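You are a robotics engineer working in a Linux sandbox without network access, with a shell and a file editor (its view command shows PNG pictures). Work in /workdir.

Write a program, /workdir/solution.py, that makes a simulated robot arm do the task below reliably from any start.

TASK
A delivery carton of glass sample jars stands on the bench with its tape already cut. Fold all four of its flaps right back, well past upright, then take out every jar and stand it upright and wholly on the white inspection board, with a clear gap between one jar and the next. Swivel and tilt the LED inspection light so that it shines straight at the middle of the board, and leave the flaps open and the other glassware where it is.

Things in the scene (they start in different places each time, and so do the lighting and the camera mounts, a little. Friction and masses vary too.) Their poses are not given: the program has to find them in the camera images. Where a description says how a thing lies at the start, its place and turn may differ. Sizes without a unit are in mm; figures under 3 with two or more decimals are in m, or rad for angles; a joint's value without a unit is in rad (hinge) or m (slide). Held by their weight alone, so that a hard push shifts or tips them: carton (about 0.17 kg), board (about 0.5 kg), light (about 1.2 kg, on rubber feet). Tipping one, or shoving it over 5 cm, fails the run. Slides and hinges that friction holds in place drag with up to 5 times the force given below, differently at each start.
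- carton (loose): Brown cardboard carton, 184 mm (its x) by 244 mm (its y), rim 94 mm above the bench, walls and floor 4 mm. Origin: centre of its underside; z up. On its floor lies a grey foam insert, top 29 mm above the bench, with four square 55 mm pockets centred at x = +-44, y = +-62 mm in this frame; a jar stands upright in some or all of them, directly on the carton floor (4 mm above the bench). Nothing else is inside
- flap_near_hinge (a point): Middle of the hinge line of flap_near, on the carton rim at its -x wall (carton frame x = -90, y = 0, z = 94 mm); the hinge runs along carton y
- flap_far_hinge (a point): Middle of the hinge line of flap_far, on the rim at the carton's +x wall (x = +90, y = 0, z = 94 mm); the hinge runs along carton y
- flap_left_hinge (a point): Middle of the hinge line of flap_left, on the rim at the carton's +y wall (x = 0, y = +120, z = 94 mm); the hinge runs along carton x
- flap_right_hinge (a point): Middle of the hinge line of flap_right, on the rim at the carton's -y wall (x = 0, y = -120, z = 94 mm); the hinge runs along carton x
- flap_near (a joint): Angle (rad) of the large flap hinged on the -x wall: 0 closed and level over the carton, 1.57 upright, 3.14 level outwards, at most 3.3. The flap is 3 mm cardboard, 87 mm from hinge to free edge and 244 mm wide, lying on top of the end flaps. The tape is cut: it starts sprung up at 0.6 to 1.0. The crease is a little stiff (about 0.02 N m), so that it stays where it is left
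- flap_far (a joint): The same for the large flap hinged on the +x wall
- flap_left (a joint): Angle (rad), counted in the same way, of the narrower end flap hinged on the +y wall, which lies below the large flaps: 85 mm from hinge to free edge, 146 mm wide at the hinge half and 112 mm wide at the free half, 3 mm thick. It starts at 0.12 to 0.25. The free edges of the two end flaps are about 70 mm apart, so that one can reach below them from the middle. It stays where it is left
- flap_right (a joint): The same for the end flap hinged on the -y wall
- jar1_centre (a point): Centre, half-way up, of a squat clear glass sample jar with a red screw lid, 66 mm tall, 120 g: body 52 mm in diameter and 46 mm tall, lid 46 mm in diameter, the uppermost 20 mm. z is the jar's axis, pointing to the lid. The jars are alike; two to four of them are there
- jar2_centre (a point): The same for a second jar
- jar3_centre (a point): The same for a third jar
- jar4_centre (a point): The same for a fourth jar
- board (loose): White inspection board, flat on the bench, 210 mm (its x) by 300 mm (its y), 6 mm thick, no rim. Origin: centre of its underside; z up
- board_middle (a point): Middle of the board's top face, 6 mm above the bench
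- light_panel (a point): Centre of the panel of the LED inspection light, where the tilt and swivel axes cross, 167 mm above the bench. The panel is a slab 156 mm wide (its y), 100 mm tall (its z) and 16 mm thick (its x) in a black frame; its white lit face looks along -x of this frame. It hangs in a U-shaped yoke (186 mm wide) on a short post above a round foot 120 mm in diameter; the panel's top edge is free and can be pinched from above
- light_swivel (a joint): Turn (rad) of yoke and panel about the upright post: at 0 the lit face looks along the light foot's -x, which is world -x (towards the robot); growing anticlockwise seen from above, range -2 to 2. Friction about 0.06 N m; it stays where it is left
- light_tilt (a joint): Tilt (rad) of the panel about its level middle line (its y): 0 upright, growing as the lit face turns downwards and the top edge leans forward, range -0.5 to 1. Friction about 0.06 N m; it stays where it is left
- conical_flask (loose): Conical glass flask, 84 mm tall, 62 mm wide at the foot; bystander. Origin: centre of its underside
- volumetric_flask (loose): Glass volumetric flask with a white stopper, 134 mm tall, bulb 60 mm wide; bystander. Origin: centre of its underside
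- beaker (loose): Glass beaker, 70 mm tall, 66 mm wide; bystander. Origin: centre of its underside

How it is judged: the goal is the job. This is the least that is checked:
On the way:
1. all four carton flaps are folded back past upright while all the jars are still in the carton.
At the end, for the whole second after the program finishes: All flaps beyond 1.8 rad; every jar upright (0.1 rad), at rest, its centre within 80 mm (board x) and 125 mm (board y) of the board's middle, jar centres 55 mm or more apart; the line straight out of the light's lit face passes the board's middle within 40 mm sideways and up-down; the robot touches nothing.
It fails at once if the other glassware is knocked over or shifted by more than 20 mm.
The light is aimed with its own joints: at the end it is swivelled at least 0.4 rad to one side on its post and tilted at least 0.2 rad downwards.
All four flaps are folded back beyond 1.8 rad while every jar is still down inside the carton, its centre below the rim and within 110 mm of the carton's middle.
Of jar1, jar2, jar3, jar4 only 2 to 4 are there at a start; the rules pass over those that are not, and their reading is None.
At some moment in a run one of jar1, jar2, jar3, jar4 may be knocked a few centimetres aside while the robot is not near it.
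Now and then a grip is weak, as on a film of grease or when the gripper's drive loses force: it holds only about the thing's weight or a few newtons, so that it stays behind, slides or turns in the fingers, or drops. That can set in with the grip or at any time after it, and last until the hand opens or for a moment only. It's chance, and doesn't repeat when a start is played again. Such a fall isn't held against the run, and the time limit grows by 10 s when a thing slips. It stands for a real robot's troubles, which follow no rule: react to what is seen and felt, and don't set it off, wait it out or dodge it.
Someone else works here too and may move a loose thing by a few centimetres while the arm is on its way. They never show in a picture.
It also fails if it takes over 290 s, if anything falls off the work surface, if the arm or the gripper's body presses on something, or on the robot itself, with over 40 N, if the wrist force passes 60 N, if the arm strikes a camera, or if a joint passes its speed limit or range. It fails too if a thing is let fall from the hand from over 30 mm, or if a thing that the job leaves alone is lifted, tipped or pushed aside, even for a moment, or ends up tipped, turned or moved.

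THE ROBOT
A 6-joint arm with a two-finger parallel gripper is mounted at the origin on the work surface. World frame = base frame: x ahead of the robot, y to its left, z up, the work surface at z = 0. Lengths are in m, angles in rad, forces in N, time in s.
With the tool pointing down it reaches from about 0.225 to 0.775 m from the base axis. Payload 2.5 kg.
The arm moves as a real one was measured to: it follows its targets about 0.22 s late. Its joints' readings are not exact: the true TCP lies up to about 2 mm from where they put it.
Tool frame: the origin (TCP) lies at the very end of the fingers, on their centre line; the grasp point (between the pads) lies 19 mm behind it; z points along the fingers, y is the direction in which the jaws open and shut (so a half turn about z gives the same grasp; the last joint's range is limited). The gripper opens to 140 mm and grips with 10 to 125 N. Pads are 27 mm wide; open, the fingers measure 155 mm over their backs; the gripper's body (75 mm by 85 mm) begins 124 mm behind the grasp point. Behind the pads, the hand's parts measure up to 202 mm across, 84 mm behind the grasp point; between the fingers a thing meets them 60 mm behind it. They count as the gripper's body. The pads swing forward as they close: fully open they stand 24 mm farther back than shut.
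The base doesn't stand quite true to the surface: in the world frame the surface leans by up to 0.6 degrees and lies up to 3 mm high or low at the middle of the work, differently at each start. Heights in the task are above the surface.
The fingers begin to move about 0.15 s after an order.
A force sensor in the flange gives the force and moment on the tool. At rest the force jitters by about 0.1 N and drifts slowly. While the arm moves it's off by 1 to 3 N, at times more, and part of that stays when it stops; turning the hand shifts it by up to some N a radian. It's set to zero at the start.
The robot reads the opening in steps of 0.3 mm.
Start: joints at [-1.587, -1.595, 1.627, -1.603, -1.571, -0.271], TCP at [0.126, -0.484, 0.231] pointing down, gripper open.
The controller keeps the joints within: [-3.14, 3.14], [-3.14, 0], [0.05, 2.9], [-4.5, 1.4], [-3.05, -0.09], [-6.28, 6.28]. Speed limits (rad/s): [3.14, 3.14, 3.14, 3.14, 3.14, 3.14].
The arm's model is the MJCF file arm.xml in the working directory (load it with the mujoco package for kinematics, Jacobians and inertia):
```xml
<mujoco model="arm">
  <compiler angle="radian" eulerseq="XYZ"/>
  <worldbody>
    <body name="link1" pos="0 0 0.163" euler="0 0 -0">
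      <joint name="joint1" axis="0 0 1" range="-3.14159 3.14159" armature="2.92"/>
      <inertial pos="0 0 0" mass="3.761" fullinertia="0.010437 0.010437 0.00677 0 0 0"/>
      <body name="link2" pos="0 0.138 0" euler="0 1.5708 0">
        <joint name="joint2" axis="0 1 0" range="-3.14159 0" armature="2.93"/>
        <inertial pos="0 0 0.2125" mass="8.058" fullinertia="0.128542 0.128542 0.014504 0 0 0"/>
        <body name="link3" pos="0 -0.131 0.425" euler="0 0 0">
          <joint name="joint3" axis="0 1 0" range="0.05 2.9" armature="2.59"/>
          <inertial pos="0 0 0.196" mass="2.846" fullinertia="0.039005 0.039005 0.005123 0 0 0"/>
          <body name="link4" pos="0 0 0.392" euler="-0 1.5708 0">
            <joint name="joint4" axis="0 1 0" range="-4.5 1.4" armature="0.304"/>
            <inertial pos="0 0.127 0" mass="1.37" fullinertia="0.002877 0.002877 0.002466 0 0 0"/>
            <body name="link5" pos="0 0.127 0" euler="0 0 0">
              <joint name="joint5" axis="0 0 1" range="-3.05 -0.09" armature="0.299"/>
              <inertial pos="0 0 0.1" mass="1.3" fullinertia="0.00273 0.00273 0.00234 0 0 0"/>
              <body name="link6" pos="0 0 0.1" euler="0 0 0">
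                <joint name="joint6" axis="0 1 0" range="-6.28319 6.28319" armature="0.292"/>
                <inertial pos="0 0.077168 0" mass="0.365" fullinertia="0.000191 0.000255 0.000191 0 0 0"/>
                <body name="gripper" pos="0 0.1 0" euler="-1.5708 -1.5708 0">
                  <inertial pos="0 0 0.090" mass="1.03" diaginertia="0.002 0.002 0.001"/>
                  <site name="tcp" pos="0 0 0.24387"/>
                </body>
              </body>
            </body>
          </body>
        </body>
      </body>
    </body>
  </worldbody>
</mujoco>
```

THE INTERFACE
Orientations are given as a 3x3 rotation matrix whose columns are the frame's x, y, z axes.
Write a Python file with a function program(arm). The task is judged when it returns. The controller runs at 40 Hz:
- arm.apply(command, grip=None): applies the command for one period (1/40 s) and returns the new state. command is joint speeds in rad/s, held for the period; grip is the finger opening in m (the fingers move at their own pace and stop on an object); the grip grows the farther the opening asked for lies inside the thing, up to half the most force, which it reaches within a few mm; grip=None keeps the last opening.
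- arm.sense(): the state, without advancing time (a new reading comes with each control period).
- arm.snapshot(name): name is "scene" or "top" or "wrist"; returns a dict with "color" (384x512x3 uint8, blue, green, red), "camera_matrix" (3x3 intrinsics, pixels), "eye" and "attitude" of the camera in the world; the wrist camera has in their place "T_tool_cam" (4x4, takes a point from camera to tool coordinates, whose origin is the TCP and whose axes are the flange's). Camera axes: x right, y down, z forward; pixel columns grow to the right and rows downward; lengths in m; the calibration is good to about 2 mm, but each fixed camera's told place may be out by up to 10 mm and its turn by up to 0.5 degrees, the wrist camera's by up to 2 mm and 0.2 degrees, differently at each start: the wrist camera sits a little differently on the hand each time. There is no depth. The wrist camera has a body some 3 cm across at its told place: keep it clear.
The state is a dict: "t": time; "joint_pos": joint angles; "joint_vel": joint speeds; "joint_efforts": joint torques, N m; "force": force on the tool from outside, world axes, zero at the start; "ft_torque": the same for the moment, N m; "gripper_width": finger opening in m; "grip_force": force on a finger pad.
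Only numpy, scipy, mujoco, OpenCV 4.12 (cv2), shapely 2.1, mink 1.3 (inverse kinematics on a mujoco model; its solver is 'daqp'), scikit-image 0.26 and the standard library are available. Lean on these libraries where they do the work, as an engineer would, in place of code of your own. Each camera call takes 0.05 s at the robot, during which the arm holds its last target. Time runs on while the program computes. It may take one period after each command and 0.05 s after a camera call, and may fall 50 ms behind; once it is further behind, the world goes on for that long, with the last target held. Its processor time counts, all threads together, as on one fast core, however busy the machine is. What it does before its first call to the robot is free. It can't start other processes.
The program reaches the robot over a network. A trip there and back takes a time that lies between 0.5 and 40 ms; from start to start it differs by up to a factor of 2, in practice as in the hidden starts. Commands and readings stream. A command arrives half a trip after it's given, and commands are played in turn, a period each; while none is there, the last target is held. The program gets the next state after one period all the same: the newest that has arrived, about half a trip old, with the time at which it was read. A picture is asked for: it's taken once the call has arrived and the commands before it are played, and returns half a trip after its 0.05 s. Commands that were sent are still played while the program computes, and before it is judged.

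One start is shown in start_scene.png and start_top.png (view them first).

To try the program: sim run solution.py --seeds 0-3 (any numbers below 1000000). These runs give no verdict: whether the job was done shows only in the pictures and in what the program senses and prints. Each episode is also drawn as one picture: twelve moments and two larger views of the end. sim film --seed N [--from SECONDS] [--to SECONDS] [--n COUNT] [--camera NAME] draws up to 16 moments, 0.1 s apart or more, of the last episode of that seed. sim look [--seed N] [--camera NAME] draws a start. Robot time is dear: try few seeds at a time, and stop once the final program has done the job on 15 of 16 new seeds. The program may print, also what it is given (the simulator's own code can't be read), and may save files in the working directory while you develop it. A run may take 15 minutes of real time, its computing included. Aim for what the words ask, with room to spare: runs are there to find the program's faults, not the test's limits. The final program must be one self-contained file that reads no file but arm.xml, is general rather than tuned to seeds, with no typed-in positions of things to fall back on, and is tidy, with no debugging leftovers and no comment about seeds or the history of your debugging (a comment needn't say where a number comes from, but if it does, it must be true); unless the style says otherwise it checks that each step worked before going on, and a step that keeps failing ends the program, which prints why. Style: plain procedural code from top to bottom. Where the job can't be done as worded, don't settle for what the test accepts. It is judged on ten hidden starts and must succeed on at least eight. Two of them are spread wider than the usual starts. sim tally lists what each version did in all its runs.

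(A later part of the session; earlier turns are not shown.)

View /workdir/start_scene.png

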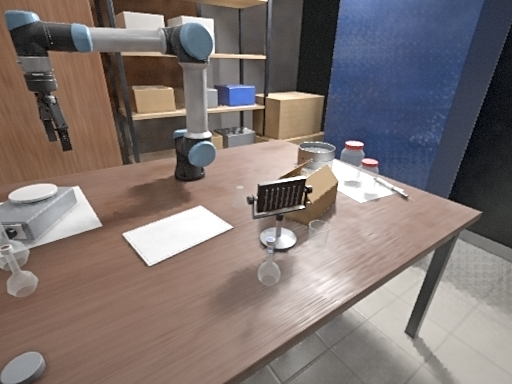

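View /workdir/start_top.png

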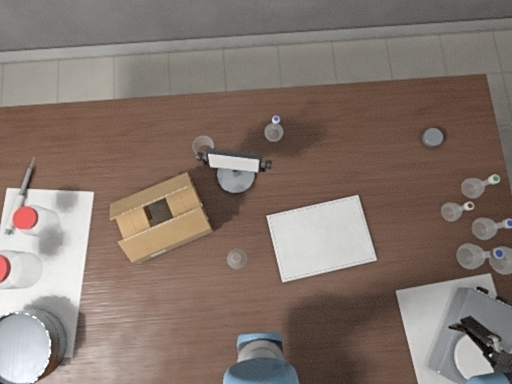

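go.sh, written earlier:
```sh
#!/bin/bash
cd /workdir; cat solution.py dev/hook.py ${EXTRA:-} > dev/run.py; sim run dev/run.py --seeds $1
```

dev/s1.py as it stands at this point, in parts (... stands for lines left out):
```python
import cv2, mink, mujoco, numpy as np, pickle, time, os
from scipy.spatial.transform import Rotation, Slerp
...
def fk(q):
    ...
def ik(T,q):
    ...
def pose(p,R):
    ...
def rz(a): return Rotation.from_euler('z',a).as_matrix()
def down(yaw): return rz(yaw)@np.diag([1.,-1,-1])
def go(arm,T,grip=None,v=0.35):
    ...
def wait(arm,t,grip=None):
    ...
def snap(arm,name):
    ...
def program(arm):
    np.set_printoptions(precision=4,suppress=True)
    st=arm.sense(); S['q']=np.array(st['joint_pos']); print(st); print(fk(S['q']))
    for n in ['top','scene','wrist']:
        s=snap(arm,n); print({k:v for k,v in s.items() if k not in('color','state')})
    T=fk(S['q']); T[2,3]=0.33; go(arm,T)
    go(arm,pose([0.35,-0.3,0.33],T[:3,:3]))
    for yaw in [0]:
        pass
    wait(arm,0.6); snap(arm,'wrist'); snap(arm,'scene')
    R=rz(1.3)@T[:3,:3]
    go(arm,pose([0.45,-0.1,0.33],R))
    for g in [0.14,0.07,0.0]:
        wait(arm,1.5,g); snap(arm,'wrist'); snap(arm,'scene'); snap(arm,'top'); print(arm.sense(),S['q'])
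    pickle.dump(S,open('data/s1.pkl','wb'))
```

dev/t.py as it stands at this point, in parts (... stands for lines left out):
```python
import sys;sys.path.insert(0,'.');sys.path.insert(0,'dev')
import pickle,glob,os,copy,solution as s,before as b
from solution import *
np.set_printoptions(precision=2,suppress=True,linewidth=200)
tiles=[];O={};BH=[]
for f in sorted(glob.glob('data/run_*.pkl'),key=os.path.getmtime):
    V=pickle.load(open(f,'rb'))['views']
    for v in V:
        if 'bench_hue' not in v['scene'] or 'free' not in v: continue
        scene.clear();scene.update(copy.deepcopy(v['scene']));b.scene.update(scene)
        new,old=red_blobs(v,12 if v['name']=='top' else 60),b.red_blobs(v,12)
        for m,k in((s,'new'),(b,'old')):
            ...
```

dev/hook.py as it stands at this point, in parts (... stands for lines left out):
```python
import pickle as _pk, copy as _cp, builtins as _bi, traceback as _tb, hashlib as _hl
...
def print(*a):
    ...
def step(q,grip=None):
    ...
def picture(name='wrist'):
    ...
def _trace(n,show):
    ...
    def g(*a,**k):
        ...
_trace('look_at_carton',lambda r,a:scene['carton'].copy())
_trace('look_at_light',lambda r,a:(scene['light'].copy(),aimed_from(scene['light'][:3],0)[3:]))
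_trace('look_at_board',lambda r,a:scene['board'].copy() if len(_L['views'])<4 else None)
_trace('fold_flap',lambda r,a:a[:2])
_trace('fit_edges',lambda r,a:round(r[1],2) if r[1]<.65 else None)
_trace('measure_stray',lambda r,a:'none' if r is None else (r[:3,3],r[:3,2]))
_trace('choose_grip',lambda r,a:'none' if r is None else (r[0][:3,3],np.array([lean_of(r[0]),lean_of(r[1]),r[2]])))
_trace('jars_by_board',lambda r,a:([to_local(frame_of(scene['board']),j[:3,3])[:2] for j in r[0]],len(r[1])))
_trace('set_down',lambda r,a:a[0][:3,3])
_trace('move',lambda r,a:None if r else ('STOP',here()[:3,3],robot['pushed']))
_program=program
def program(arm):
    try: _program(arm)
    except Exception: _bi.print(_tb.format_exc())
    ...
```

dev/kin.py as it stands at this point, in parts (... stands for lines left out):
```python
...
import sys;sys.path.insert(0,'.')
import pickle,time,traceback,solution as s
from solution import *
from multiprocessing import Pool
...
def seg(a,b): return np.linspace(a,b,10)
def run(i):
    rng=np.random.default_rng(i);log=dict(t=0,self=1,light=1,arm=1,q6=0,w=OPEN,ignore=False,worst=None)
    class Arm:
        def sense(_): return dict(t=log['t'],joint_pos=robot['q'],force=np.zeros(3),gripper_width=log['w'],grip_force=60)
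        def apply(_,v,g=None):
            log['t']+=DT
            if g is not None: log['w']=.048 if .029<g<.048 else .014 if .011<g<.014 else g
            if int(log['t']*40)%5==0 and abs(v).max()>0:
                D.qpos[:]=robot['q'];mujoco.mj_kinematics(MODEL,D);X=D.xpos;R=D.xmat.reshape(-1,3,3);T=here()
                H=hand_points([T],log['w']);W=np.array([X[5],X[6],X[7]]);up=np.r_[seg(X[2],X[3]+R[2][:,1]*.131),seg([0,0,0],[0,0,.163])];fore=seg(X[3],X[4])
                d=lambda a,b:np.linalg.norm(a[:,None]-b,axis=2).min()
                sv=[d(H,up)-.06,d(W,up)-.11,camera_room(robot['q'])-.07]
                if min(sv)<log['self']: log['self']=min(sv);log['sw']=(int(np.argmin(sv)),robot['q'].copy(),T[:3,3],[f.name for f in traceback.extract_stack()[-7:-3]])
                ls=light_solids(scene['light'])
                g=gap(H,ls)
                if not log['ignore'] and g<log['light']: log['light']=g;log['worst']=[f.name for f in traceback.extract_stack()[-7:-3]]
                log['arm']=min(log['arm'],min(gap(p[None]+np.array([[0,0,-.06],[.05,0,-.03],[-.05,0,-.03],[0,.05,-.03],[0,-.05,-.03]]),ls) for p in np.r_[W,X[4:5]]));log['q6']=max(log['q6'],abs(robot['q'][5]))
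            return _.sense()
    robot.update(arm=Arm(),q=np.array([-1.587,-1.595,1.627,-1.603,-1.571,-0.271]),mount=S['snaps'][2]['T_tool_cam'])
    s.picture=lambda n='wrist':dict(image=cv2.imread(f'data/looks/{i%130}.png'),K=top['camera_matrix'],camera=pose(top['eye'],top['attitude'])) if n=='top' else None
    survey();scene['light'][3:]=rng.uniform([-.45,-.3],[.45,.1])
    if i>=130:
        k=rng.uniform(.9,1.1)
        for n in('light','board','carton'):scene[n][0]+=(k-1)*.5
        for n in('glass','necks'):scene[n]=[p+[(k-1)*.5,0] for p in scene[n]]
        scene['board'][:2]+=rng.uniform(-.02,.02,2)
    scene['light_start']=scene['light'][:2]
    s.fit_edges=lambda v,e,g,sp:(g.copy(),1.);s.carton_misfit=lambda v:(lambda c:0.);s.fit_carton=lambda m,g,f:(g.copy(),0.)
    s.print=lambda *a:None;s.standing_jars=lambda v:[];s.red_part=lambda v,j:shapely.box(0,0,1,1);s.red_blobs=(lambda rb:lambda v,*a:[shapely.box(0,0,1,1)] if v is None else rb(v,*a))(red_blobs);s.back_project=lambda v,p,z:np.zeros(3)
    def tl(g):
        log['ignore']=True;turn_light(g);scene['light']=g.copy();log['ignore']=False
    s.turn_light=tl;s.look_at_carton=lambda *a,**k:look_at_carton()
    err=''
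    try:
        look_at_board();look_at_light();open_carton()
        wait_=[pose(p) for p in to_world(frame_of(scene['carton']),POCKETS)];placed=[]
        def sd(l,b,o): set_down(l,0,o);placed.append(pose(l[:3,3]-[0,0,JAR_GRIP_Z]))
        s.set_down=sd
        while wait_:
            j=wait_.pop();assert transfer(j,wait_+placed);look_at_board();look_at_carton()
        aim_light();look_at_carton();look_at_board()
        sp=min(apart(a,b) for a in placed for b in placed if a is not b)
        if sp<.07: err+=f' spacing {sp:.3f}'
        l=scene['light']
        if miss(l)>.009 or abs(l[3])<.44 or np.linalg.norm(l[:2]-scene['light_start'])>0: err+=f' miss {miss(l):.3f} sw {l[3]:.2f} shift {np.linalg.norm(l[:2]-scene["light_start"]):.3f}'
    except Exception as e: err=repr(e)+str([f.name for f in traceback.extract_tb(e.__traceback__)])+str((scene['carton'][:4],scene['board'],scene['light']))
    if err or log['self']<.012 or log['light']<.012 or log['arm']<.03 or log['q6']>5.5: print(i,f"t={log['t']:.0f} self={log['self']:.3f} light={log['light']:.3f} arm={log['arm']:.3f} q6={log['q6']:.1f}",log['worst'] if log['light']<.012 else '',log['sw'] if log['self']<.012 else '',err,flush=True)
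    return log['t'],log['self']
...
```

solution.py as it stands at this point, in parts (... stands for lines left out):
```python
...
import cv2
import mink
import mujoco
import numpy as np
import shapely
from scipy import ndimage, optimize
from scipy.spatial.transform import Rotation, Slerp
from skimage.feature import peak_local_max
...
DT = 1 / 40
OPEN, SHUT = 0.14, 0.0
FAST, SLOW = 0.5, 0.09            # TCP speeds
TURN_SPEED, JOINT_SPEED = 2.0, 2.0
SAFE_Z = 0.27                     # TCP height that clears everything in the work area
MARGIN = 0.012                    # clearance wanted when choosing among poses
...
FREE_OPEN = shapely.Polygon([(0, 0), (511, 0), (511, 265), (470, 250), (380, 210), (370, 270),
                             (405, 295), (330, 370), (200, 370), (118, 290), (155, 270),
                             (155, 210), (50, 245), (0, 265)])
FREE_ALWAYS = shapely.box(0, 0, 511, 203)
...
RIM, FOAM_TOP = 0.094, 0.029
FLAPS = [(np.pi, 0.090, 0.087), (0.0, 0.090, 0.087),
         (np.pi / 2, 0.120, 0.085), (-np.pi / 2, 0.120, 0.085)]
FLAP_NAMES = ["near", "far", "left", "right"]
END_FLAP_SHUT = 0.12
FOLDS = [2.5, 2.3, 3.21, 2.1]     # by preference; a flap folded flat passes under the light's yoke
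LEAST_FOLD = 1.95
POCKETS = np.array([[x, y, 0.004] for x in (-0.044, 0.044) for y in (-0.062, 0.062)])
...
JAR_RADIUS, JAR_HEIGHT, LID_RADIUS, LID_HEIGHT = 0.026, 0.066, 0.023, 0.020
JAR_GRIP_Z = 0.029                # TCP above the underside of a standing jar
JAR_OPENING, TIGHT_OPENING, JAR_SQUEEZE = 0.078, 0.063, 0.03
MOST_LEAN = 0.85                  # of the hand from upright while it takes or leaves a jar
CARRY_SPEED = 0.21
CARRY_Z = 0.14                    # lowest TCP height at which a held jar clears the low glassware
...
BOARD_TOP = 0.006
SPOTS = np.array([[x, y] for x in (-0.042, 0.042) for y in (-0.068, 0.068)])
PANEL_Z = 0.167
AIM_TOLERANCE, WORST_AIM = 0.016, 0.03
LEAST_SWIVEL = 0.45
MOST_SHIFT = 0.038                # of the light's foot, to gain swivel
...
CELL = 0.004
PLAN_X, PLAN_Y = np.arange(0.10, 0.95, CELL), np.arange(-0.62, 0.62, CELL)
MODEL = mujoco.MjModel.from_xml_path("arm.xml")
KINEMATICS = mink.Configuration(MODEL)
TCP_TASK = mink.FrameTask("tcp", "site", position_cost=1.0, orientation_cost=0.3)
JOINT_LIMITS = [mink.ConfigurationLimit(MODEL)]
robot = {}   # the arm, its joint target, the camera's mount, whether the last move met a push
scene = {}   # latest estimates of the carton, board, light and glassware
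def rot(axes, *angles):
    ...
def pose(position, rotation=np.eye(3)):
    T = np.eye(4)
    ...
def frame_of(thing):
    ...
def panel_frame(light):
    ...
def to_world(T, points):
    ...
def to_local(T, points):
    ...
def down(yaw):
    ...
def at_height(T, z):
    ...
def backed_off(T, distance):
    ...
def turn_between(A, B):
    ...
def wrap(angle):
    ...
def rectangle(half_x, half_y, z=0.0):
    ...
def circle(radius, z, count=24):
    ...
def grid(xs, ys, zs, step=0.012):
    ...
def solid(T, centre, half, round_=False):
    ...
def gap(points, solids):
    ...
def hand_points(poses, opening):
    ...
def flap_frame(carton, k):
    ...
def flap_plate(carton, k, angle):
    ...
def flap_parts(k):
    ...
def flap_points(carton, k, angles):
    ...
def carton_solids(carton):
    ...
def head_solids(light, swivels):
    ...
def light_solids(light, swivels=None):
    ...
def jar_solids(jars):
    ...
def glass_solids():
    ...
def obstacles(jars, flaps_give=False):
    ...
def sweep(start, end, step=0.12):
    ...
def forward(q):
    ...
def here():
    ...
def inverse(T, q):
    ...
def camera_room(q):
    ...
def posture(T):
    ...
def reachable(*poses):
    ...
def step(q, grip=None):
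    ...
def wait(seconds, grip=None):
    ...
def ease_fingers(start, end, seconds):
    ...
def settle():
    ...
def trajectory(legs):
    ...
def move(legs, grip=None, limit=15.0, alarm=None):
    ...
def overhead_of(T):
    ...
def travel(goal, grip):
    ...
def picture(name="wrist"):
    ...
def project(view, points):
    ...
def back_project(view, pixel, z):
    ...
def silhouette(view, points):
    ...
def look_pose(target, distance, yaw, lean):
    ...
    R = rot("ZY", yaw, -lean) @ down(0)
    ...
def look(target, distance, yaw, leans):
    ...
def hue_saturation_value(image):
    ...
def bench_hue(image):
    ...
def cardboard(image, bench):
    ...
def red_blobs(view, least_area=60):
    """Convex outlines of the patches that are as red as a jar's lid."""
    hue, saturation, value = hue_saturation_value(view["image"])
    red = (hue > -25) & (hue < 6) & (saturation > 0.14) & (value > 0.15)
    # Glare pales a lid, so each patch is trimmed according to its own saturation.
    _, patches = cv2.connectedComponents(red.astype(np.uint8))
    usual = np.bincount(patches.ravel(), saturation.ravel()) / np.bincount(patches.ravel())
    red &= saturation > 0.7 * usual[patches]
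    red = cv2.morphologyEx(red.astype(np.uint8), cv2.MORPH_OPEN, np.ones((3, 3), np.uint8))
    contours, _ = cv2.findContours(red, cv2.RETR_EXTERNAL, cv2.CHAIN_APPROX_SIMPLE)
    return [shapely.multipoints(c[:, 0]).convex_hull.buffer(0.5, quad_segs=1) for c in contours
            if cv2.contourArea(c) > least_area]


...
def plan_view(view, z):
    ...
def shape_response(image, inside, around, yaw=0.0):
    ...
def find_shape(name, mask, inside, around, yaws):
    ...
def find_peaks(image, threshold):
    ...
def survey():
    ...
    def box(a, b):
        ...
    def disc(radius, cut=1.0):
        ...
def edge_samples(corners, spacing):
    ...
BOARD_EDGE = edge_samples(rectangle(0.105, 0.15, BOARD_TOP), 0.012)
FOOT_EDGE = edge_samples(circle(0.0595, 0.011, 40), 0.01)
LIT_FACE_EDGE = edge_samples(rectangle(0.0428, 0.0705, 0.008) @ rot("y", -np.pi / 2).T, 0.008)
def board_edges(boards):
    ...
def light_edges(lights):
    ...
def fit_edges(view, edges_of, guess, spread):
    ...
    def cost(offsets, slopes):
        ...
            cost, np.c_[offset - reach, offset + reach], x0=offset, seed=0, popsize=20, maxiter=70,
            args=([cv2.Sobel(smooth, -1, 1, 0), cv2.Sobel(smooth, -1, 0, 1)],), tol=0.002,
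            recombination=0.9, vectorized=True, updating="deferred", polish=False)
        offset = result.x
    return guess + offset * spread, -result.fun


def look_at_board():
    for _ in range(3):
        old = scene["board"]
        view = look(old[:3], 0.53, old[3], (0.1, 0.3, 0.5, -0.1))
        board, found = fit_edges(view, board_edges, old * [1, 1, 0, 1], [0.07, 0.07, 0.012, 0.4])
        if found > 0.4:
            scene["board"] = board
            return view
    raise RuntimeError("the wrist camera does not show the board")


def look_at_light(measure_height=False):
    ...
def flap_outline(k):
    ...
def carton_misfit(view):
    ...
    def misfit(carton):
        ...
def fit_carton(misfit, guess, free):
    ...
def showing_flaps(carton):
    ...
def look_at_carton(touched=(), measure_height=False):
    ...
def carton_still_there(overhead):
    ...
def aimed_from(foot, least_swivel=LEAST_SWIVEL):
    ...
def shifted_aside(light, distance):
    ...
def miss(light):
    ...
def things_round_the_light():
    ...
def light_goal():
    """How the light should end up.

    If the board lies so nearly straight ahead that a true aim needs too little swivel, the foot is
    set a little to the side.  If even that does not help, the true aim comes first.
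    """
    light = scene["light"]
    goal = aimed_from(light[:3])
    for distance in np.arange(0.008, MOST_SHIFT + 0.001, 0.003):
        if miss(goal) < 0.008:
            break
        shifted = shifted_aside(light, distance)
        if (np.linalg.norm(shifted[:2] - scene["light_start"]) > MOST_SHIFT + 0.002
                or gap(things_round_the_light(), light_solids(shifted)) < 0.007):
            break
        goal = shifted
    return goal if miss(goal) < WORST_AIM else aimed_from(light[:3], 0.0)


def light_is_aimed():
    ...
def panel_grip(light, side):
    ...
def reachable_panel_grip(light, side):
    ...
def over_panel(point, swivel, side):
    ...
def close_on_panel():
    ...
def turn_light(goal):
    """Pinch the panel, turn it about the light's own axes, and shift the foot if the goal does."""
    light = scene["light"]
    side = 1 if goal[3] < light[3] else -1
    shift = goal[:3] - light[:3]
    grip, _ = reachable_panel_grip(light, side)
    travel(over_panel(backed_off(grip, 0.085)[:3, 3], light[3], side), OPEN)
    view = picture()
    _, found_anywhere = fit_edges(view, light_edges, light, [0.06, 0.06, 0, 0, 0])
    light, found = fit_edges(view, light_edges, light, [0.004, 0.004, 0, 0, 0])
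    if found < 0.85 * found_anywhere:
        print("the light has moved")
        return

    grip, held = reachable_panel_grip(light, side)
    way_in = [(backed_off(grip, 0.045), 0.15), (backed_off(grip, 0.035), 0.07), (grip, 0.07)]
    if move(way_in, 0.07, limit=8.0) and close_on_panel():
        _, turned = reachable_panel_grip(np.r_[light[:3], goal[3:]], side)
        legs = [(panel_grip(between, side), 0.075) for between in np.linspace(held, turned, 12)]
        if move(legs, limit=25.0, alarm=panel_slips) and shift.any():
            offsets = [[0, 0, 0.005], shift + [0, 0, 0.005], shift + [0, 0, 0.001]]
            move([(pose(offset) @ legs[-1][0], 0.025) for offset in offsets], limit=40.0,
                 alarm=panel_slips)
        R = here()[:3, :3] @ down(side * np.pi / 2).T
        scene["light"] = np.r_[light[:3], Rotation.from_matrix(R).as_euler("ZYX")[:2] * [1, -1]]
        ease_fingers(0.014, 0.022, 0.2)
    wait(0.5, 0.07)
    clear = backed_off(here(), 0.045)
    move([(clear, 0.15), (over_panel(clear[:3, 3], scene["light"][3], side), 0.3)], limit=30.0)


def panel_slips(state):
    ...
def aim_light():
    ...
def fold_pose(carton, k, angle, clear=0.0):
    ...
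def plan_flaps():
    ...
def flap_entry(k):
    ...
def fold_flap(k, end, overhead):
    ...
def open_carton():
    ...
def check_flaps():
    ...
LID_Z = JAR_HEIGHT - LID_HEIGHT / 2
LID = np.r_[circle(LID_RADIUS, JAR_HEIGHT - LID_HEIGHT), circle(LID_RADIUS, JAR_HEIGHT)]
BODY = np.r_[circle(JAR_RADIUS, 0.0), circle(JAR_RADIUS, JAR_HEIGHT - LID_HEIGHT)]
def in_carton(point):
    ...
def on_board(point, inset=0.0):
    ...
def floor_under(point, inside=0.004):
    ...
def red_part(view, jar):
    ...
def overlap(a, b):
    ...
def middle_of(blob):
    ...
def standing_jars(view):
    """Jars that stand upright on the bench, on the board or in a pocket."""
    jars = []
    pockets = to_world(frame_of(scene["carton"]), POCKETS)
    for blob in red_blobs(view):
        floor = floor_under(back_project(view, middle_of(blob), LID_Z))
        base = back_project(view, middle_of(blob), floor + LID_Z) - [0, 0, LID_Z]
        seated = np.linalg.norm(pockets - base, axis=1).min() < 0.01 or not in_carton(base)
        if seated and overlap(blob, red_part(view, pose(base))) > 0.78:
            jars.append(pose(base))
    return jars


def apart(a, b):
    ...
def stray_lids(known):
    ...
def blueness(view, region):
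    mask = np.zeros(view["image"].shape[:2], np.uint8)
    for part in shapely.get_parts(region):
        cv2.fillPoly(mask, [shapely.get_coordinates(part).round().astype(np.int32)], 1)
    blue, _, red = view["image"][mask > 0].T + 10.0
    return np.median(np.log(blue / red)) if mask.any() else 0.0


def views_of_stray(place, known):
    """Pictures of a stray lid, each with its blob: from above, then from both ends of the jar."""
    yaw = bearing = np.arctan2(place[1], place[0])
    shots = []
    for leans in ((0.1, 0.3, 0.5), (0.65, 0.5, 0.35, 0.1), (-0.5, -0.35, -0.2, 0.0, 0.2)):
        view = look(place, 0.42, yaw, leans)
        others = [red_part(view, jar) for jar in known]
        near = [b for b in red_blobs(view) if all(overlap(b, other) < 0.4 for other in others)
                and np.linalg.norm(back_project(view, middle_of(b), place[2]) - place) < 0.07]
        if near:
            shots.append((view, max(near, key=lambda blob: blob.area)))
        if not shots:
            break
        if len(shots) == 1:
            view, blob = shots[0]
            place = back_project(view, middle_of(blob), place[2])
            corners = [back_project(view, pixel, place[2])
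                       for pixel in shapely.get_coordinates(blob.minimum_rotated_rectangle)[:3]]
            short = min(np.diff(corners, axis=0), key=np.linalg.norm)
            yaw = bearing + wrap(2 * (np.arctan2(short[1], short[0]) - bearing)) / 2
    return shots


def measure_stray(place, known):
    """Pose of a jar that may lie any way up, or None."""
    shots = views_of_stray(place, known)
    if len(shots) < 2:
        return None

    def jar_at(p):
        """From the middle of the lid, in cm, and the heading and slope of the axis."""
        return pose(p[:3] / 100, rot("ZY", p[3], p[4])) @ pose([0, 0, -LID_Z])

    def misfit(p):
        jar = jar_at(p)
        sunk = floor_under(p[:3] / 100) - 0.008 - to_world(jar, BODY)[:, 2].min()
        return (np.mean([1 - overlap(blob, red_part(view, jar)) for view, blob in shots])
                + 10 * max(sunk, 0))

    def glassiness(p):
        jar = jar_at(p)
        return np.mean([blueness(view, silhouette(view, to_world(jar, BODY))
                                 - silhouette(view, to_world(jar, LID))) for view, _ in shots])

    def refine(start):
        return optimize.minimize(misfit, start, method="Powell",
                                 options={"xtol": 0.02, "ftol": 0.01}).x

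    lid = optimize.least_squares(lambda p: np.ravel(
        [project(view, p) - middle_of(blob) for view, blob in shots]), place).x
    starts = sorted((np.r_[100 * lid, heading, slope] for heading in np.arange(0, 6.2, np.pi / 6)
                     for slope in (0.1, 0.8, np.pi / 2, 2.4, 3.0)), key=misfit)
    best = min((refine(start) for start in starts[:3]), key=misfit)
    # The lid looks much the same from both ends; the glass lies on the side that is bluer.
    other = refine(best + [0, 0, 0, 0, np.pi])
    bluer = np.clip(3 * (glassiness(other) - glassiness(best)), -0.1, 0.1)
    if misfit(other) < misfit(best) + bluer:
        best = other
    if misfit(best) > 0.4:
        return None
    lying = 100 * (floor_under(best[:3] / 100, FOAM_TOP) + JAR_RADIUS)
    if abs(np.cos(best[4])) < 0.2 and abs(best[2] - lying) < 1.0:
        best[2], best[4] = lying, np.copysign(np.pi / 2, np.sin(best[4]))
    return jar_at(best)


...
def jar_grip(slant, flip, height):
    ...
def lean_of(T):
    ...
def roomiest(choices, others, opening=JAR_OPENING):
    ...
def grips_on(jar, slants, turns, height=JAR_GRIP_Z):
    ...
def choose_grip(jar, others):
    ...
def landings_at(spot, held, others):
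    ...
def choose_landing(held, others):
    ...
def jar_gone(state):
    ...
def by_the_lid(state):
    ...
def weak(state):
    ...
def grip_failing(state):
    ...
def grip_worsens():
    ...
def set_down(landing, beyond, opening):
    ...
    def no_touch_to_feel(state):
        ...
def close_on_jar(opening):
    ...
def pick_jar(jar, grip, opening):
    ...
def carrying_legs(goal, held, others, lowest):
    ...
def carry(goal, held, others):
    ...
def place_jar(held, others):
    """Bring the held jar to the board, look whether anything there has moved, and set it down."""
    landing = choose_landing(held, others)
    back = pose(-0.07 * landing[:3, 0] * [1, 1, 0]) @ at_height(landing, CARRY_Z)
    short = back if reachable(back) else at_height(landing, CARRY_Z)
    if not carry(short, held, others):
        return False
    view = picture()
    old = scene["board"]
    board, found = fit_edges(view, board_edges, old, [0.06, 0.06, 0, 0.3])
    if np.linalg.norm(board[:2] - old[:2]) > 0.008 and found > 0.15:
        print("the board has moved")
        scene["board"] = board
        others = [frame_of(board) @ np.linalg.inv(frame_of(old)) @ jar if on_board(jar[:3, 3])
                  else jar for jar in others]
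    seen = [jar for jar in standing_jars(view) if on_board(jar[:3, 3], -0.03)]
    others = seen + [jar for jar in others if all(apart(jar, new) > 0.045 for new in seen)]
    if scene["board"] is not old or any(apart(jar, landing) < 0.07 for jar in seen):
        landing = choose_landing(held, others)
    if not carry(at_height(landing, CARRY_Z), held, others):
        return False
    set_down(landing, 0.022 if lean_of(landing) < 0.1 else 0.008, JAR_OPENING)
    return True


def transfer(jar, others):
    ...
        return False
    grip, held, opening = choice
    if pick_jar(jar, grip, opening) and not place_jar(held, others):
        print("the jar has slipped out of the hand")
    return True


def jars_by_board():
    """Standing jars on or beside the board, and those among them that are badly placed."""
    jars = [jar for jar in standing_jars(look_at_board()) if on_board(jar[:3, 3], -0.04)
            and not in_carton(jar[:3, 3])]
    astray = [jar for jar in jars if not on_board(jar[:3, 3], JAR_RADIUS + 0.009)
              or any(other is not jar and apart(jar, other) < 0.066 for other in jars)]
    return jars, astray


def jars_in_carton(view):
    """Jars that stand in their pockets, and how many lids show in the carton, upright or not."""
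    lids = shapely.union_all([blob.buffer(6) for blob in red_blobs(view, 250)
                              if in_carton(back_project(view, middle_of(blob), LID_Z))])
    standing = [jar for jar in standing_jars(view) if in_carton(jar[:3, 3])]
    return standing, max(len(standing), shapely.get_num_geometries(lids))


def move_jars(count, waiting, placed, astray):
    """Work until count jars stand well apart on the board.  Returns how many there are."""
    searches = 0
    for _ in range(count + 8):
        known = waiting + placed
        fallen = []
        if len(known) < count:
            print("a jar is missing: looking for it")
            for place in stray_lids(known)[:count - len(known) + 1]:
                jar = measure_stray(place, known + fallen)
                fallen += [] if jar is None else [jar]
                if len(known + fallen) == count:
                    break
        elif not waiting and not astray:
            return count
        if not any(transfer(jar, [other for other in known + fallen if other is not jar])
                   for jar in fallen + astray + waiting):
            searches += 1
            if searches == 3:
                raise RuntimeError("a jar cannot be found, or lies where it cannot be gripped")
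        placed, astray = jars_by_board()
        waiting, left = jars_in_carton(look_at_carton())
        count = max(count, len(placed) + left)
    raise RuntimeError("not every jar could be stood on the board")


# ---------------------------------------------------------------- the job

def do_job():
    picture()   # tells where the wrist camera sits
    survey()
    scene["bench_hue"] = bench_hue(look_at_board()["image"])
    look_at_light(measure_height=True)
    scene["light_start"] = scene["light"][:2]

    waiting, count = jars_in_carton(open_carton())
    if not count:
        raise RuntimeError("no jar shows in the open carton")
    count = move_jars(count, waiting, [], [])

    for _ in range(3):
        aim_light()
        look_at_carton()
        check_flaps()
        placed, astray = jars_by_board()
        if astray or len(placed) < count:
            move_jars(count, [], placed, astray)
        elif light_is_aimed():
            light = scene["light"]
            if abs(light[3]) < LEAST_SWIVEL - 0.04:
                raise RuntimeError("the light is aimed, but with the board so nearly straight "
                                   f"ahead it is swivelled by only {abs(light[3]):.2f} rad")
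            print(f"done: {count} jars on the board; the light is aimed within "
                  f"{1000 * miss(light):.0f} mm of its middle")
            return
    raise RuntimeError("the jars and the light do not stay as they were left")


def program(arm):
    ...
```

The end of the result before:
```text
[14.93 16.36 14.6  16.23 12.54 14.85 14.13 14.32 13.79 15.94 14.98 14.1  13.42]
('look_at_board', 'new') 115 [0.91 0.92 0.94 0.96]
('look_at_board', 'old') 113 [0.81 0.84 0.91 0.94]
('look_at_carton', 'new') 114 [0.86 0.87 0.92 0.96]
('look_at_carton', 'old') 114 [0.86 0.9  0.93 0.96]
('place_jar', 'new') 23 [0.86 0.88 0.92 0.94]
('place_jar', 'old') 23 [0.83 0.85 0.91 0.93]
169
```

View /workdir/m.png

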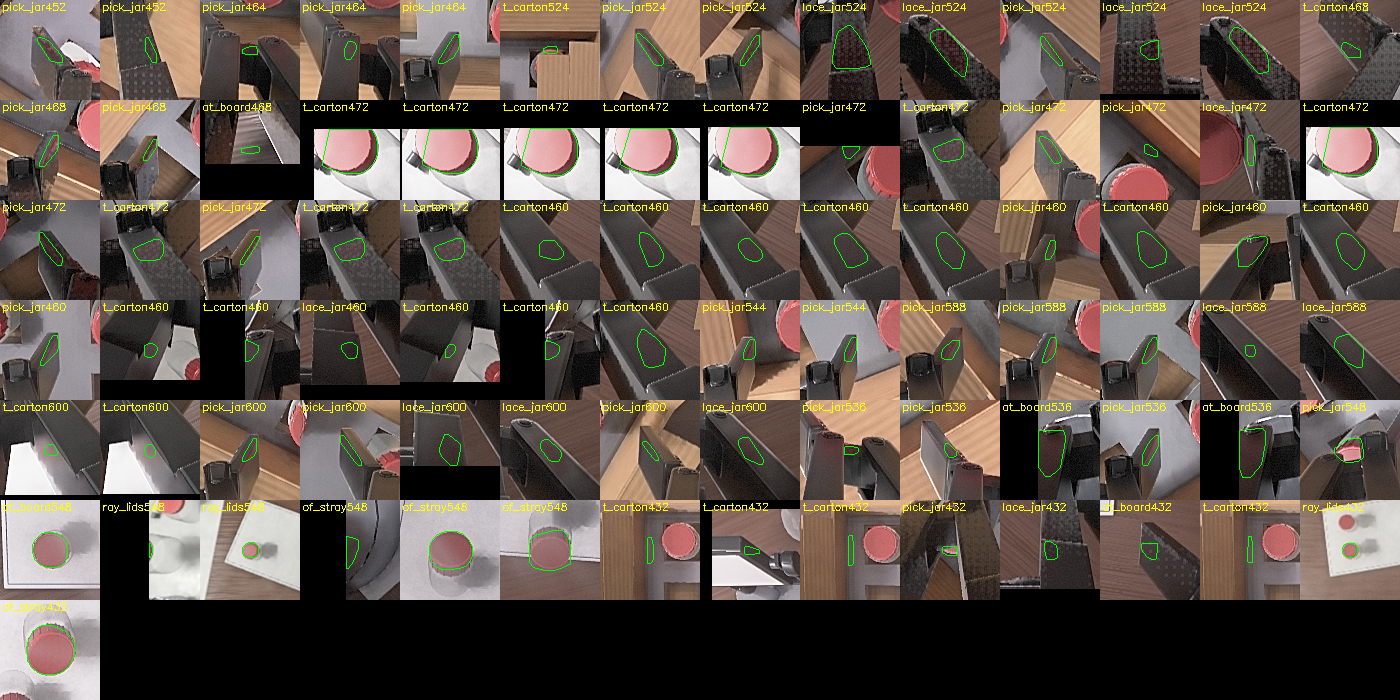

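```bash
cd /workdir && sed -i 's/red = (hue > -25) \& (hue < 6) \& (saturation > 0.14) \& (value > 0.15)/red = (hue > -25) \& (hue < 6) \& (saturation > 0.14) \& (saturation * value > 0.08)/' solution.py && python dev/t.py && cat > dev/t2.py <<'E'
import sys;sys.path.insert(0,'.')
import pickle,glob,solution as s
from solution import *
np.set_printoptions(precision=1,suppress=True,linewidth=200)
S=pickle.load(open('data/s1.pkl','rb'));top=S['snaps'][0];R=[]
for i in range(130):
    im=cv2.imread(f'data/looks/{i}.png');v=dict(image=im,K=top['camera_matrix'],camera=pose(top['eye'],top['attitude']))
    bh=bench_hue(plan_view(v,.11));h,sa,va=hue_saturation_value(im)
    m=(h>-25)&(h<bh-7)&(sa>.35)&(va>.5);m[:,110:]=0
    m=cv2.erode(m.astype(np.uint8),np.ones((5,5)))>0
    if m.sum()>30: R.append((bh,np.median(h[m]),bh-np.median(h[m])))
print(len(R));print(np.percentile(R,[0,5,50,95,100],axis=0))
for f in glob.glob('data/run_*.pkl'):
    V=[v for v in pickle.load(open(f,'rb'))['views'] if v['who']=='look_at_board' and 'bench_hue' in v['scene']]
    H=[]
    for v in V:
        h,sa,va=hue_saturation_value(v['image']);H+=[h[int(b.centroid.y),int(b.centroid.x)] for b in red_blobs(v,300)]
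    if H: print(np.array([V[0]['scene']['bench_hue'],min(H),max(H)]),np.array([bench_hue(v['image']) for v in V]))
E
python dev/t2.py
```

View /workdir/m.png

```text
[14.93 16.36 14.6  16.23 12.54 14.85 14.13 14.32 13.79 15.94 14.98 14.1  13.42]
('look_at_board', 'new') 115 [0.91 0.92 0.94 0.96]
('look_at_board', 'old') 113 [0.81 0.84 0.91 0.94]
('look_at_carton', 'new') 114 [0.87 0.89 0.93 0.96]
('look_at_carton', 'old') 114 [0.86 0.9  0.93 0.96]
('place_jar', 'new') 23 [0.86 0.88 0.92 0.94]
('place_jar', 'old') 23 [0.83 0.85 0.91 0.93]
71
93
[[16.  -0.1 15.4]
 [17.   0.2 16. ]
 [19.   1.  18.2]
 [20.9  1.9 19.5]
 [21.9  2.6 20.8]]
[14.8 -0.8 -0.5] [14.8 14.8 14.7 14.7 14.7]
[15.  -1.5  3. ] [15. 15. 15. 15. 15.]
[15.9 -0.7 -0. ] [16.  16.  16.  15.9 15.9]
[16.2 -1.6 -0.9] [16.2 16.2 16.2]
[14.9 -1.8 -1.2] [15.  15.  14.9 14.9]
[13.8 -1.9 -1.1] [13.8 13.8 13.8 13.8 13.7]
[14.1 -3.5 -3.5] [14.1]
[14.3 -1.7 -1.1] [14.3 14.3 14.3]
[13.4 -2.5 -1.7] [13.5 13.4]
[16.4 -0.7 -0.1] [16.4 16.4 16.4 16.3]
[14.6 -1.  -0.5] [14.6 14.6 14.6 14.5 14.6]
[12.5 -2.2 -1.8] [12.6 12.6 12.7]
[14.1 -0.2  0.6] [14.1 14.1 14.1 14.1 14.1]
```

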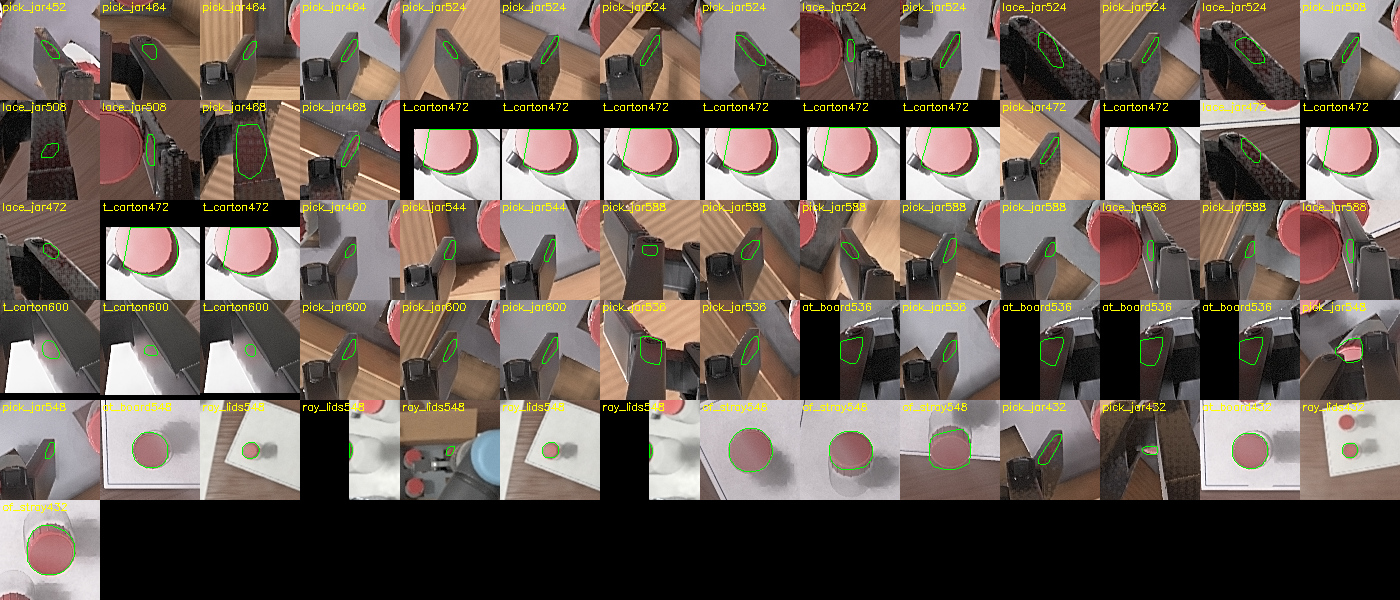

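```bash
cd /workdir && python - <<'E'
s=open('solution.py').read()
def rep(a,b):
    global s
    assert s.count(a)==1,a
    s=s.replace(a,b)
rep('''    best = min((refine(start) for start in starts[:3]), key=misfit)
''','''    best = min((refine(start) for start in starts[:3]), key=misfit)
    upright = np.r_[100 * lid[:2], 100 * (floor_under(lid) + LID_Z), 0, 0]
    if misfit(upright) < min(misfit(best) + 0.08, 0.3):
        return jar_at(upright)
''')
rep('''    set_down(landing, 0.022 if lean_of(landing) < 0.1 else 0.008, JAR_OPENING)
''','''    set_down(landing, 0.022 if lean_of(landing) < 0.1 else 0.008, JAR_OPENING)
    scene["put_down"].append(landing @ np.linalg.inv(held))
''')
a=s[s.index('def jars_by_board():'):s.index('def jars_in_carton(view):')]
rep(a,'''def jars_by_board():
    """Jars that stand on or beside the board."""
    return [jar for jar in standing_jars(look_at_board())
            if on_board(jar[:3, 3], -0.04) and not in_carton(jar[:3, 3])]


def well_placed(jar, jars):
    return (jar[2, 2] > 0.995 and on_board(jar[:3, 3], JAR_RADIUS + 0.009)
            and all(other is jar or apart(jar, other) > 0.066 for other in jars))


''')
a=s[s.index('def move_jars('):s.index('# ---------------------------------------------------------------- the job')]
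rep(a,'''def find_missing(count, known):
    """Jars that stand neither in a pocket nor by the board, as far as they can be found."""
    found = []
    if len(known) < count:
        print("a jar is missing: looking for it")
        for place in stray_lids(known)[:count - len(known) + 1]:
            jar = measure_stray(place, known + found)
            found += [] if jar is None else [jar]
            if len(known + found) == count:
                break
    return found


def move_jars(count, waiting, placed):
    """Work until count jars stand well apart on the board.  Returns how many there are."""
    searches = 0
    for _ in range(count + 8):
        loose = find_missing(count, waiting + placed) + placed
        jars = loose + waiting
        todo = [jar for jar in loose if not well_placed(jar, loose)] + waiting
        if len(jars) >= count and not todo:
            return len(jars)
        if len(jars) < count:
            # A jar that does not show may still stand where it was put.
            jars += [old for old in scene["put_down"] if all(apart(old, jar) > 0.04 for jar in loose)]
        if not any(transfer(jar, [other for other in jars if other is not jar]) for jar in todo):
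            searches += 1
            if searches == 3:
                raise RuntimeError("a jar cannot be found, or lies where it cannot be gripped")
        placed = jars_by_board()
        waiting, left = jars_in_carton(look_at_carton())
        count = max(count, len(placed) + left)
    raise RuntimeError("not every jar could be stood on the board")


''')
a=s[s.index('    count = move_jars(count, waiting, [], [])'):s.index('            light = scene["light"]\n            if abs(light[3]) < LEAST_SWIVEL - 0.04')]
rep(a,'''    scene["put_down"] = []
    count = move_jars(count, waiting, [])

    for _ in range(3):
        aim_light()
        look_at_carton()
        count = move_jars(count, [], jars_by_board())
        check_flaps()
        if light_is_aimed():
''')
rep('''            jars += [old for old in scene["put_down"] if all(apart(old, jar) > 0.04 for jar in loose)]
''','''            jars += [old for old in scene["put_down"]
                     if all(apart(old, jar) > 0.04 for jar in loose)]
''')
rep('"the jars and the light do not stay as they were left"','"the light does not stay aimed at the board"')
open('solution.py','w').write(s)
h=open('dev/hook.py').read()
h=h.replace("([to_local(frame_of(scene['board']),j[:3,3])[:2] for j in r[0]],len(r[1]))","[to_local(frame_of(scene['board']),j[:3,3])[:2] for j in r]")
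open('dev/hook.py','w').write(h)
k=open('dev/kin.py').read().replace("scene['light_start']=scene['light'][:2]","scene['light_start']=scene['light'][:2];scene['put_down']=[]")
open('dev/kin.py','w').write(k)
E
cat > dev/t2.py <<'E'
import sys;sys.path.insert(0,'.');sys.path.insert(0,'dev')
import pickle,glob,copy,solution as s,before as b
from solution import *
np.set_printoptions(precision=3,suppress=True,linewidth=200)
tiles=[]
for f in glob.glob('data/run_*.pkl'):
    V=pickle.load(open(f,'rb'))['views']
    I=[i for i,v in enumerate(V) if v['who']=='views_of_stray' and V[i-1]['who']!='views_of_stray']
    for i in I:
        W=[v for v in V[i:i+3] if v['who']=='views_of_stray']
        for m in (b,s):
            m.scene.clear();m.scene.update(copy.deepcopy(W[0]['scene']))
            it=iter(W);m.look=lambda *a:next(it)
            place=back_project(W[0],project(W[0],to_world(W[0]['camera'],[0,-.14*.42,.99*.42])),.04)
            try: j=m.measure_stray(place,[])
            except StopIteration: j=None
            print(f,m.__name__,None if j is None else (j[:3,3],j[:3,2]))
        if j is not None:
            row=[]
            for v in W:
                im=v['image'].copy()
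                for P in (LID,BODY): cv2.polylines(im,[shapely.get_coordinates(silhouette(v,to_world(j,P))).astype(np.int32)],True,(0,255,0))
                u,w=project(v,to_world(j,[0,0,.03])).astype(int);row.append(cv2.copyMakeBorder(im,80,80,80,80,0)[w:w+160,u:u+160])
            tiles.append(np.vstack(row))
cv2.imwrite('m.png',np.hstack(tiles))
E
python dev/t2.py; awk 'length>100' solution.py
```

View /workdir/m.png

```text
data/run_548_-163.pkl before None
data/run_548_-163.pkl solution (array([0.377, 0.392, 0.019]), array([ 0.506, -0.033,  0.862]))
data/run_432_-295.pkl before (array([0.394, 0.276, 0.007]), array([-0.032, -0.06 ,  0.998]))
data/run_432_-295.pkl solution (array([0.393, 0.273, 0.004]), array([0., 0., 1.]))
```

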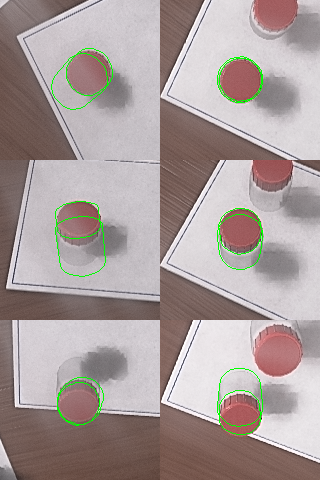

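```bash
cd /workdir && cat > dev/t3.py <<'E'
import sys;sys.path.insert(0,'.');sys.path.insert(0,'dev')
import pickle,glob,copy,solution as s
from solution import *
np.set_printoptions(precision=3,suppress=True,linewidth=200)
for f in glob.glob('data/run_*.pkl'):
    V=pickle.load(open(f,'rb'))['views'];print(f,[(v['who'],round(v['t'])) for v in V if 'stray' in v['who']])
V=[v for v in pickle.load(open('data/run_548_-163.pkl','rb'))['views'] if v['who']=='views_of_stray']
scene.update(V[0]['scene']);j=pose([.405,.389,.002])
for v in V:
    print([(round(overlap(b,red_part(v,j)),2),round(b.area),np.array(middle_of(b))-middle_of(red_part(v,j))) for b in red_blobs(v)])
E
python dev/t3.py
```

```text
data/run_472_336.pkl []
data/run_536_-115.pkl []
data/run_600_140.pkl []
data/run_508_164.pkl []
data/run_452_244.pkl []
data/run_588_116.pkl []
data/run_548_-163.pkl [('stray_lids', 77), ('stray_lids', 79), ('views_of_stray', 82), ('views_of_stray', 85), ('views_of_stray', 88)]
data/run_544_-259.pkl []
data/run_432_-295.pkl [('stray_lids', 95), ('views_of_stray', 97), ('views_of_stray', 100), ('views_of_stray', 103)]
data/run_464_248.pkl []
data/run_524_236.pkl []
data/run_468_132.pkl []
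data/run_460_340.pkl []
[(0.92, 1480, array([-1.08 , -0.726]))]
[(0.79, 1336, array([ 0.151, -4.123])), (0.0, 615, array([-249.928, -100.25 ]))]
[(0.0, 265, array([-250.395,  106.811])), (0.7, 1377, array([-1.207,  5.657]))]
```

```bash
cd /workdir && python - <<'E'
s=open('solution.py').read()
def rep(a,b):
    global s
    assert s.count(a)==1,a
    s=s.replace(a,b)
rep('''    if misfit(upright) < min(misfit(best) + 0.08, 0.3):
''','''    # Only in the carton is there something for a jar to lean on.
    if misfit(upright) < min(misfit(best) + (0.03 if in_carton(lid) else 0.2), 0.33):
''')
rep("saturation > 0.7 * usual[patches]","saturation > 0.62 * usual[patches]")
open('solution.py','w').write(s)
E
python dev/t2.py; python dev/t3.py | tail -3; python dev/t.py; EXTRA=dev/drop.py dev/go.sh 2,300 2>&1 | grep -v -E "fold_flap|np.True_|look_at_carton|fit_edges"
```

```text
data/run_548_-163.pkl before None
data/run_548_-163.pkl solution (array([0.405, 0.39 , 0.002]), array([0., 0., 1.]))
data/run_432_-295.pkl before (array([0.394, 0.276, 0.007]), array([-0.032, -0.06 ,  0.998]))
data/run_432_-295.pkl solution (array([0.394, 0.273, 0.004]), array([0., 0., 1.]))
[(0.91, 1523, array([-1.195, -0.72 ]))]
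[(0.82, 1401, array([ 0.079, -3.539])), (0.0, 636, array([-249.792, -100.277]))]
[(0.0, 273, array([-250.293,  106.721])), (0.73, 1474, array([-1.56 ,  4.846]))]
[14.93 16.36 14.6  16.23 12.54 14.85 14.13 14.32 13.79 15.94 14.98 14.1  13.42]
('look_at_board', 'new') 115 [0.93 0.94 0.95 0.96]
('look_at_board', 'old') 113 [0.81 0.84 0.91 0.94]
('look_at_carton', 'new') 114 [0.84 0.86 0.91 0.95]
('look_at_carton', 'old') 114 [0.86 0.9  0.93 0.96]
('place_jar', 'new') 23 [0.87 0.89 0.93 0.94]
('place_jar', 'old') 23 [0.83 0.85 0.91 0.93]
74
seed 2: ran (163.71 s, 10.92 s of it while the program computed)
  peaks (forces smoothed over 0.04 s; joint_speed as a share of its limit): {'wrist_N': 14.4, 'joint_speed': 0.63}; upsets: ['jar4 knocked at 60.1 s', 'board was moved 19 mm at 84.8 s']
  printed:
       3.1 look_at_board [ 0.406 -0.28  -0.005 -0.35 ]
       4.9 look_at_light (array([ 0.626,  0.034, -0.001,  0.021, -0.202]), array([0.958, 0.408]))
      53.7 flaps folded back to [2.5  2.5  2.54 2.47]
      53.8 choose_grip (array([0.433, 0.409, 0.035]), array([0.   , 0.   , 0.078]))
      61.7 move ('STOP', array([0.351, 0.166, 0.215]), np.False_)
      61.9 the jar has slipped out of the hand
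      64.9 jars_by_board []
      67.5 a jar is missing: looking for it
      76.0 measure_stray (array([0.332, 0.09 , 0.025]), array([-0.327, -0.945,  0.   ]))
      76.0 choose_grip (array([0.323, 0.067, 0.021]), array([0.819, 0.785, 0.078]))
      86.3 the board has moved
      92.6 set_down [ 0.43  -0.364  0.025]
      95.6 jars_by_board [array([ 0.04 , -0.067])]
      98.1 choose_grip (array([0.515, 0.39 , 0.035]), array([0.   , 0.   , 0.078]))
     105.0 move ('STOP', array([0.499, 0.363, 0.141]), np.False_)
     105.2 the jar has slipped out of the hand
     108.9 jars_by_board [array([ 0.04 , -0.067])]
     111.6 a jar is missing: looking for it
     119.6 measure_stray (array([0.488, 0.358, 0.033]), array([-0.097, -0.044,  0.994]))
     119.6 choose_grip (array([0.485, 0.357, 0.061]), array([0.107, 0.   , 0.078]))
     137.2 set_down [ 0.359 -0.338  0.03 ]
     139.8 jars_by_board [array([-0.044, -0.067]), array([ 0.041, -0.067])]
     144.3 look_at_light (array([ 0.626,  0.034, -0.001,  0.019, -0.211]), array([1.007, 0.409]))
     156.4 look_at_light (array([ 0.629,  0.034, -0.001,  1.005,  0.41 ]), array([1.001, 0.407]))
     162.4 jars_by_board [array([-0.044, -0.067]), array([ 0.04 , -0.067])]
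     162.4 done: 2 jars on the board; the light is aimed within 2 mm of its middle
     162.4 grip dips at []
     162.4 saved data/run_464_324.pkl
seed 300: ran (179.84 s, 8.04 s of it while the program computed)
  peaks (forces smoothed over 0.04 s; joint_speed as a share of its limit): {'wrist_N': 16.07, 'joint_speed': 0.63}; upsets: ['board was moved 15 mm at 77.0 s']
  printed:
       4.2 look_at_board [ 0.459  0.219 -0.002  0.164]
       5.9 look_at_light (array([ 0.667, -0.086, -0.001, -0.377, -0.071]), array([-0.971,  0.413]))
      52.4 flaps folded back to [2.45 2.55 2.3  2.57]
      52.4 choose_grip (array([ 0.375, -0.344,  0.033]), array([0.   , 0.   , 0.078]))
      60.3 move ('STOP', array([ 0.312, -0.114,  0.215]), np.False_)
      60.5 the jar has slipped out of the hand
      63.3 jars_by_board []
      65.4 a jar is missing: looking for it
      73.6 measure_stray (array([ 0.303, -0.013,  0.024]), array([-0.082,  0.997,  0.   ]))
      73.6 choose_grip (array([0.3  , 0.011, 0.019]), array([0.819, 0.785, 0.078]))
      84.4 the board has moved
      90.5 set_down [0.469 0.288 0.028]
      93.4 jars_by_board [array([0.042, 0.07 ])]
      95.6 choose_grip (array([ 0.458, -0.378,  0.033]), array([0.   , 0.   , 0.078]))
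     102.5 move ('STOP', array([ 0.442, -0.35 ,  0.142]), np.False_)
     102.7 the jar has slipped out of the hand
     106.1 jars_by_board [array([0.042, 0.07 ])]
     108.4 a jar is missing: looking for it
     118.1 measure_stray (array([ 0.447, -0.316,  0.029]), array([-0.099, -0.099,  0.99 ]))
     118.1 choose_grip (array([ 0.444, -0.319,  0.058]), array([0.14 , 0.   , 0.078]))
     135.1 set_down [0.393 0.274 0.032]
     137.8 jars_by_board [array([-0.042,  0.066]), array([0.042, 0.07 ])]
     140.0 choose_grip (array([ 0.507, -0.259,  0.033]), array([0.   , 0.   , 0.063]))
     155.8 set_down [0.497 0.153 0.032]
     158.3 jars_by_board [array([-0.042,  0.066]), array([0.042, 0.07 ]), array([ 0.044, -0.069])]
     162.2 look_at_light (array([ 0.665, -0.086, -0.001, -0.379, -0.081]), array([-0.935,  0.411]))
     173.3 look_at_light (array([ 0.664, -0.088, -0.001, -0.937,  0.401]), array([-0.941,  0.411]))
     178.5 jars_by_board [array([-0.042,  0.066]), array([0.042, 0.07 ]), array([ 0.044, -0.069])]
     178.5 done: 3 jars on the board; the light is aimed within 4 mm of its middle
     178.5 grip dips at []
     178.5 saved data/run_432_-295.pkl
seed 2 drawn, picture: /workdir/pics/film_39_2.png
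seed 300 drawn, picture: /workdir/pics/film_39_300.png
2 run
```

```bash
cd /workdir && sed -i 's/red_part(view, pose(base))) > 0.78/red_part(view, pose(base))) > 0.75/' solution.py && cat > dev/t3.py <<'E'
import sys;sys.path.insert(0,'.');sys.path.insert(0,'dev')
import pickle,glob,copy,solution as s
from solution import *
np.set_printoptions(precision=3,suppress=True,linewidth=200)
L=pickle.load(open('data/run_432_-295.pkl','rb'));V=L['views']
v=[v for v in V if v['who']=='pick_jar'][-1];scene.update(v['scene']);robot.update(q=np.array([-.7,-1.5,1.6,-1.6,-1.57,0]),mount=pickle.load(open('data/s1.pkl','rb'))['snaps'][2]['T_tool_cam'])
print(scene['carton'],scene['glass'])
jar=pose([.507,-.259,.004]);print(to_local(frame_of(scene['carton']),jar[:3,3]))
hand=hand_points([pose([0,0,-b]) for b in (0,.035,.1)],JAR_OPENING)
for T,c,h in grips_on(jar,[0.],np.arange(0,3.1,np.pi/12)):
    P=to_world(T,hand);print(round(np.arctan2(T[1,0],T[0,0]),2),np.array([gap(P,[x]) for x in carton_solids(scene['carton'])]).min().round(4),round(gap(P,light_solids(scene['light'])),3),round(gap(P,glass_solids()),3),P[:,2].min().round(4),floor_under(T[:3,3],FOAM_TOP))
E
python dev/t3.py
```

```text
[ 0.442 -0.302 -0.    -0.377  2.457  2.543  2.302  2.562] [array([ 0.74, -0.6 ]), array([ 0.736, -0.176]), array([0.428, 0.008]), array([0.62 , 0.504]), array([ 0.196, -0.592]), array([ 0.252, -0.44 ]), array([ 0.496, -0.612]), array([0.124, 0.036]), array([0.628, 0.592]), array([0.192, 0.544]), array([0.784, 0.164]), array([ 0.116, -0.58 ])]
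[0.045 0.065 0.004]
0.0 -0.0012 0.075 1.0 0.039 0.028630679234098837
0.26 0.0006 0.069 1.0 0.039 0.028630679234098837
0.52 -0.0017 0.067 1.0 0.039 0.028630679234098837
0.79 -0.0014 0.067 1.0 0.039 0.028630679234098837
1.05 -0.0018 0.071 1.0 0.039 0.028630679234098837
1.31 -0.0016 0.074 1.0 0.039 0.028630679234098837
1.57 -0.0018 0.068 1.0 0.039 0.028630679234098837
1.83 -0.0017 0.059 1.0 0.039 0.028630679234098837
2.09 0.0014 0.06 1.0 0.039 0.028630679234098837
2.36 -0.0014 0.059 1.0 0.039 0.028630679234098837
2.62 -0.0013 0.06 1.0 0.039 0.028630679234098837
2.88 -0.0015 0.07 1.0 0.039 0.028630679234098837
```

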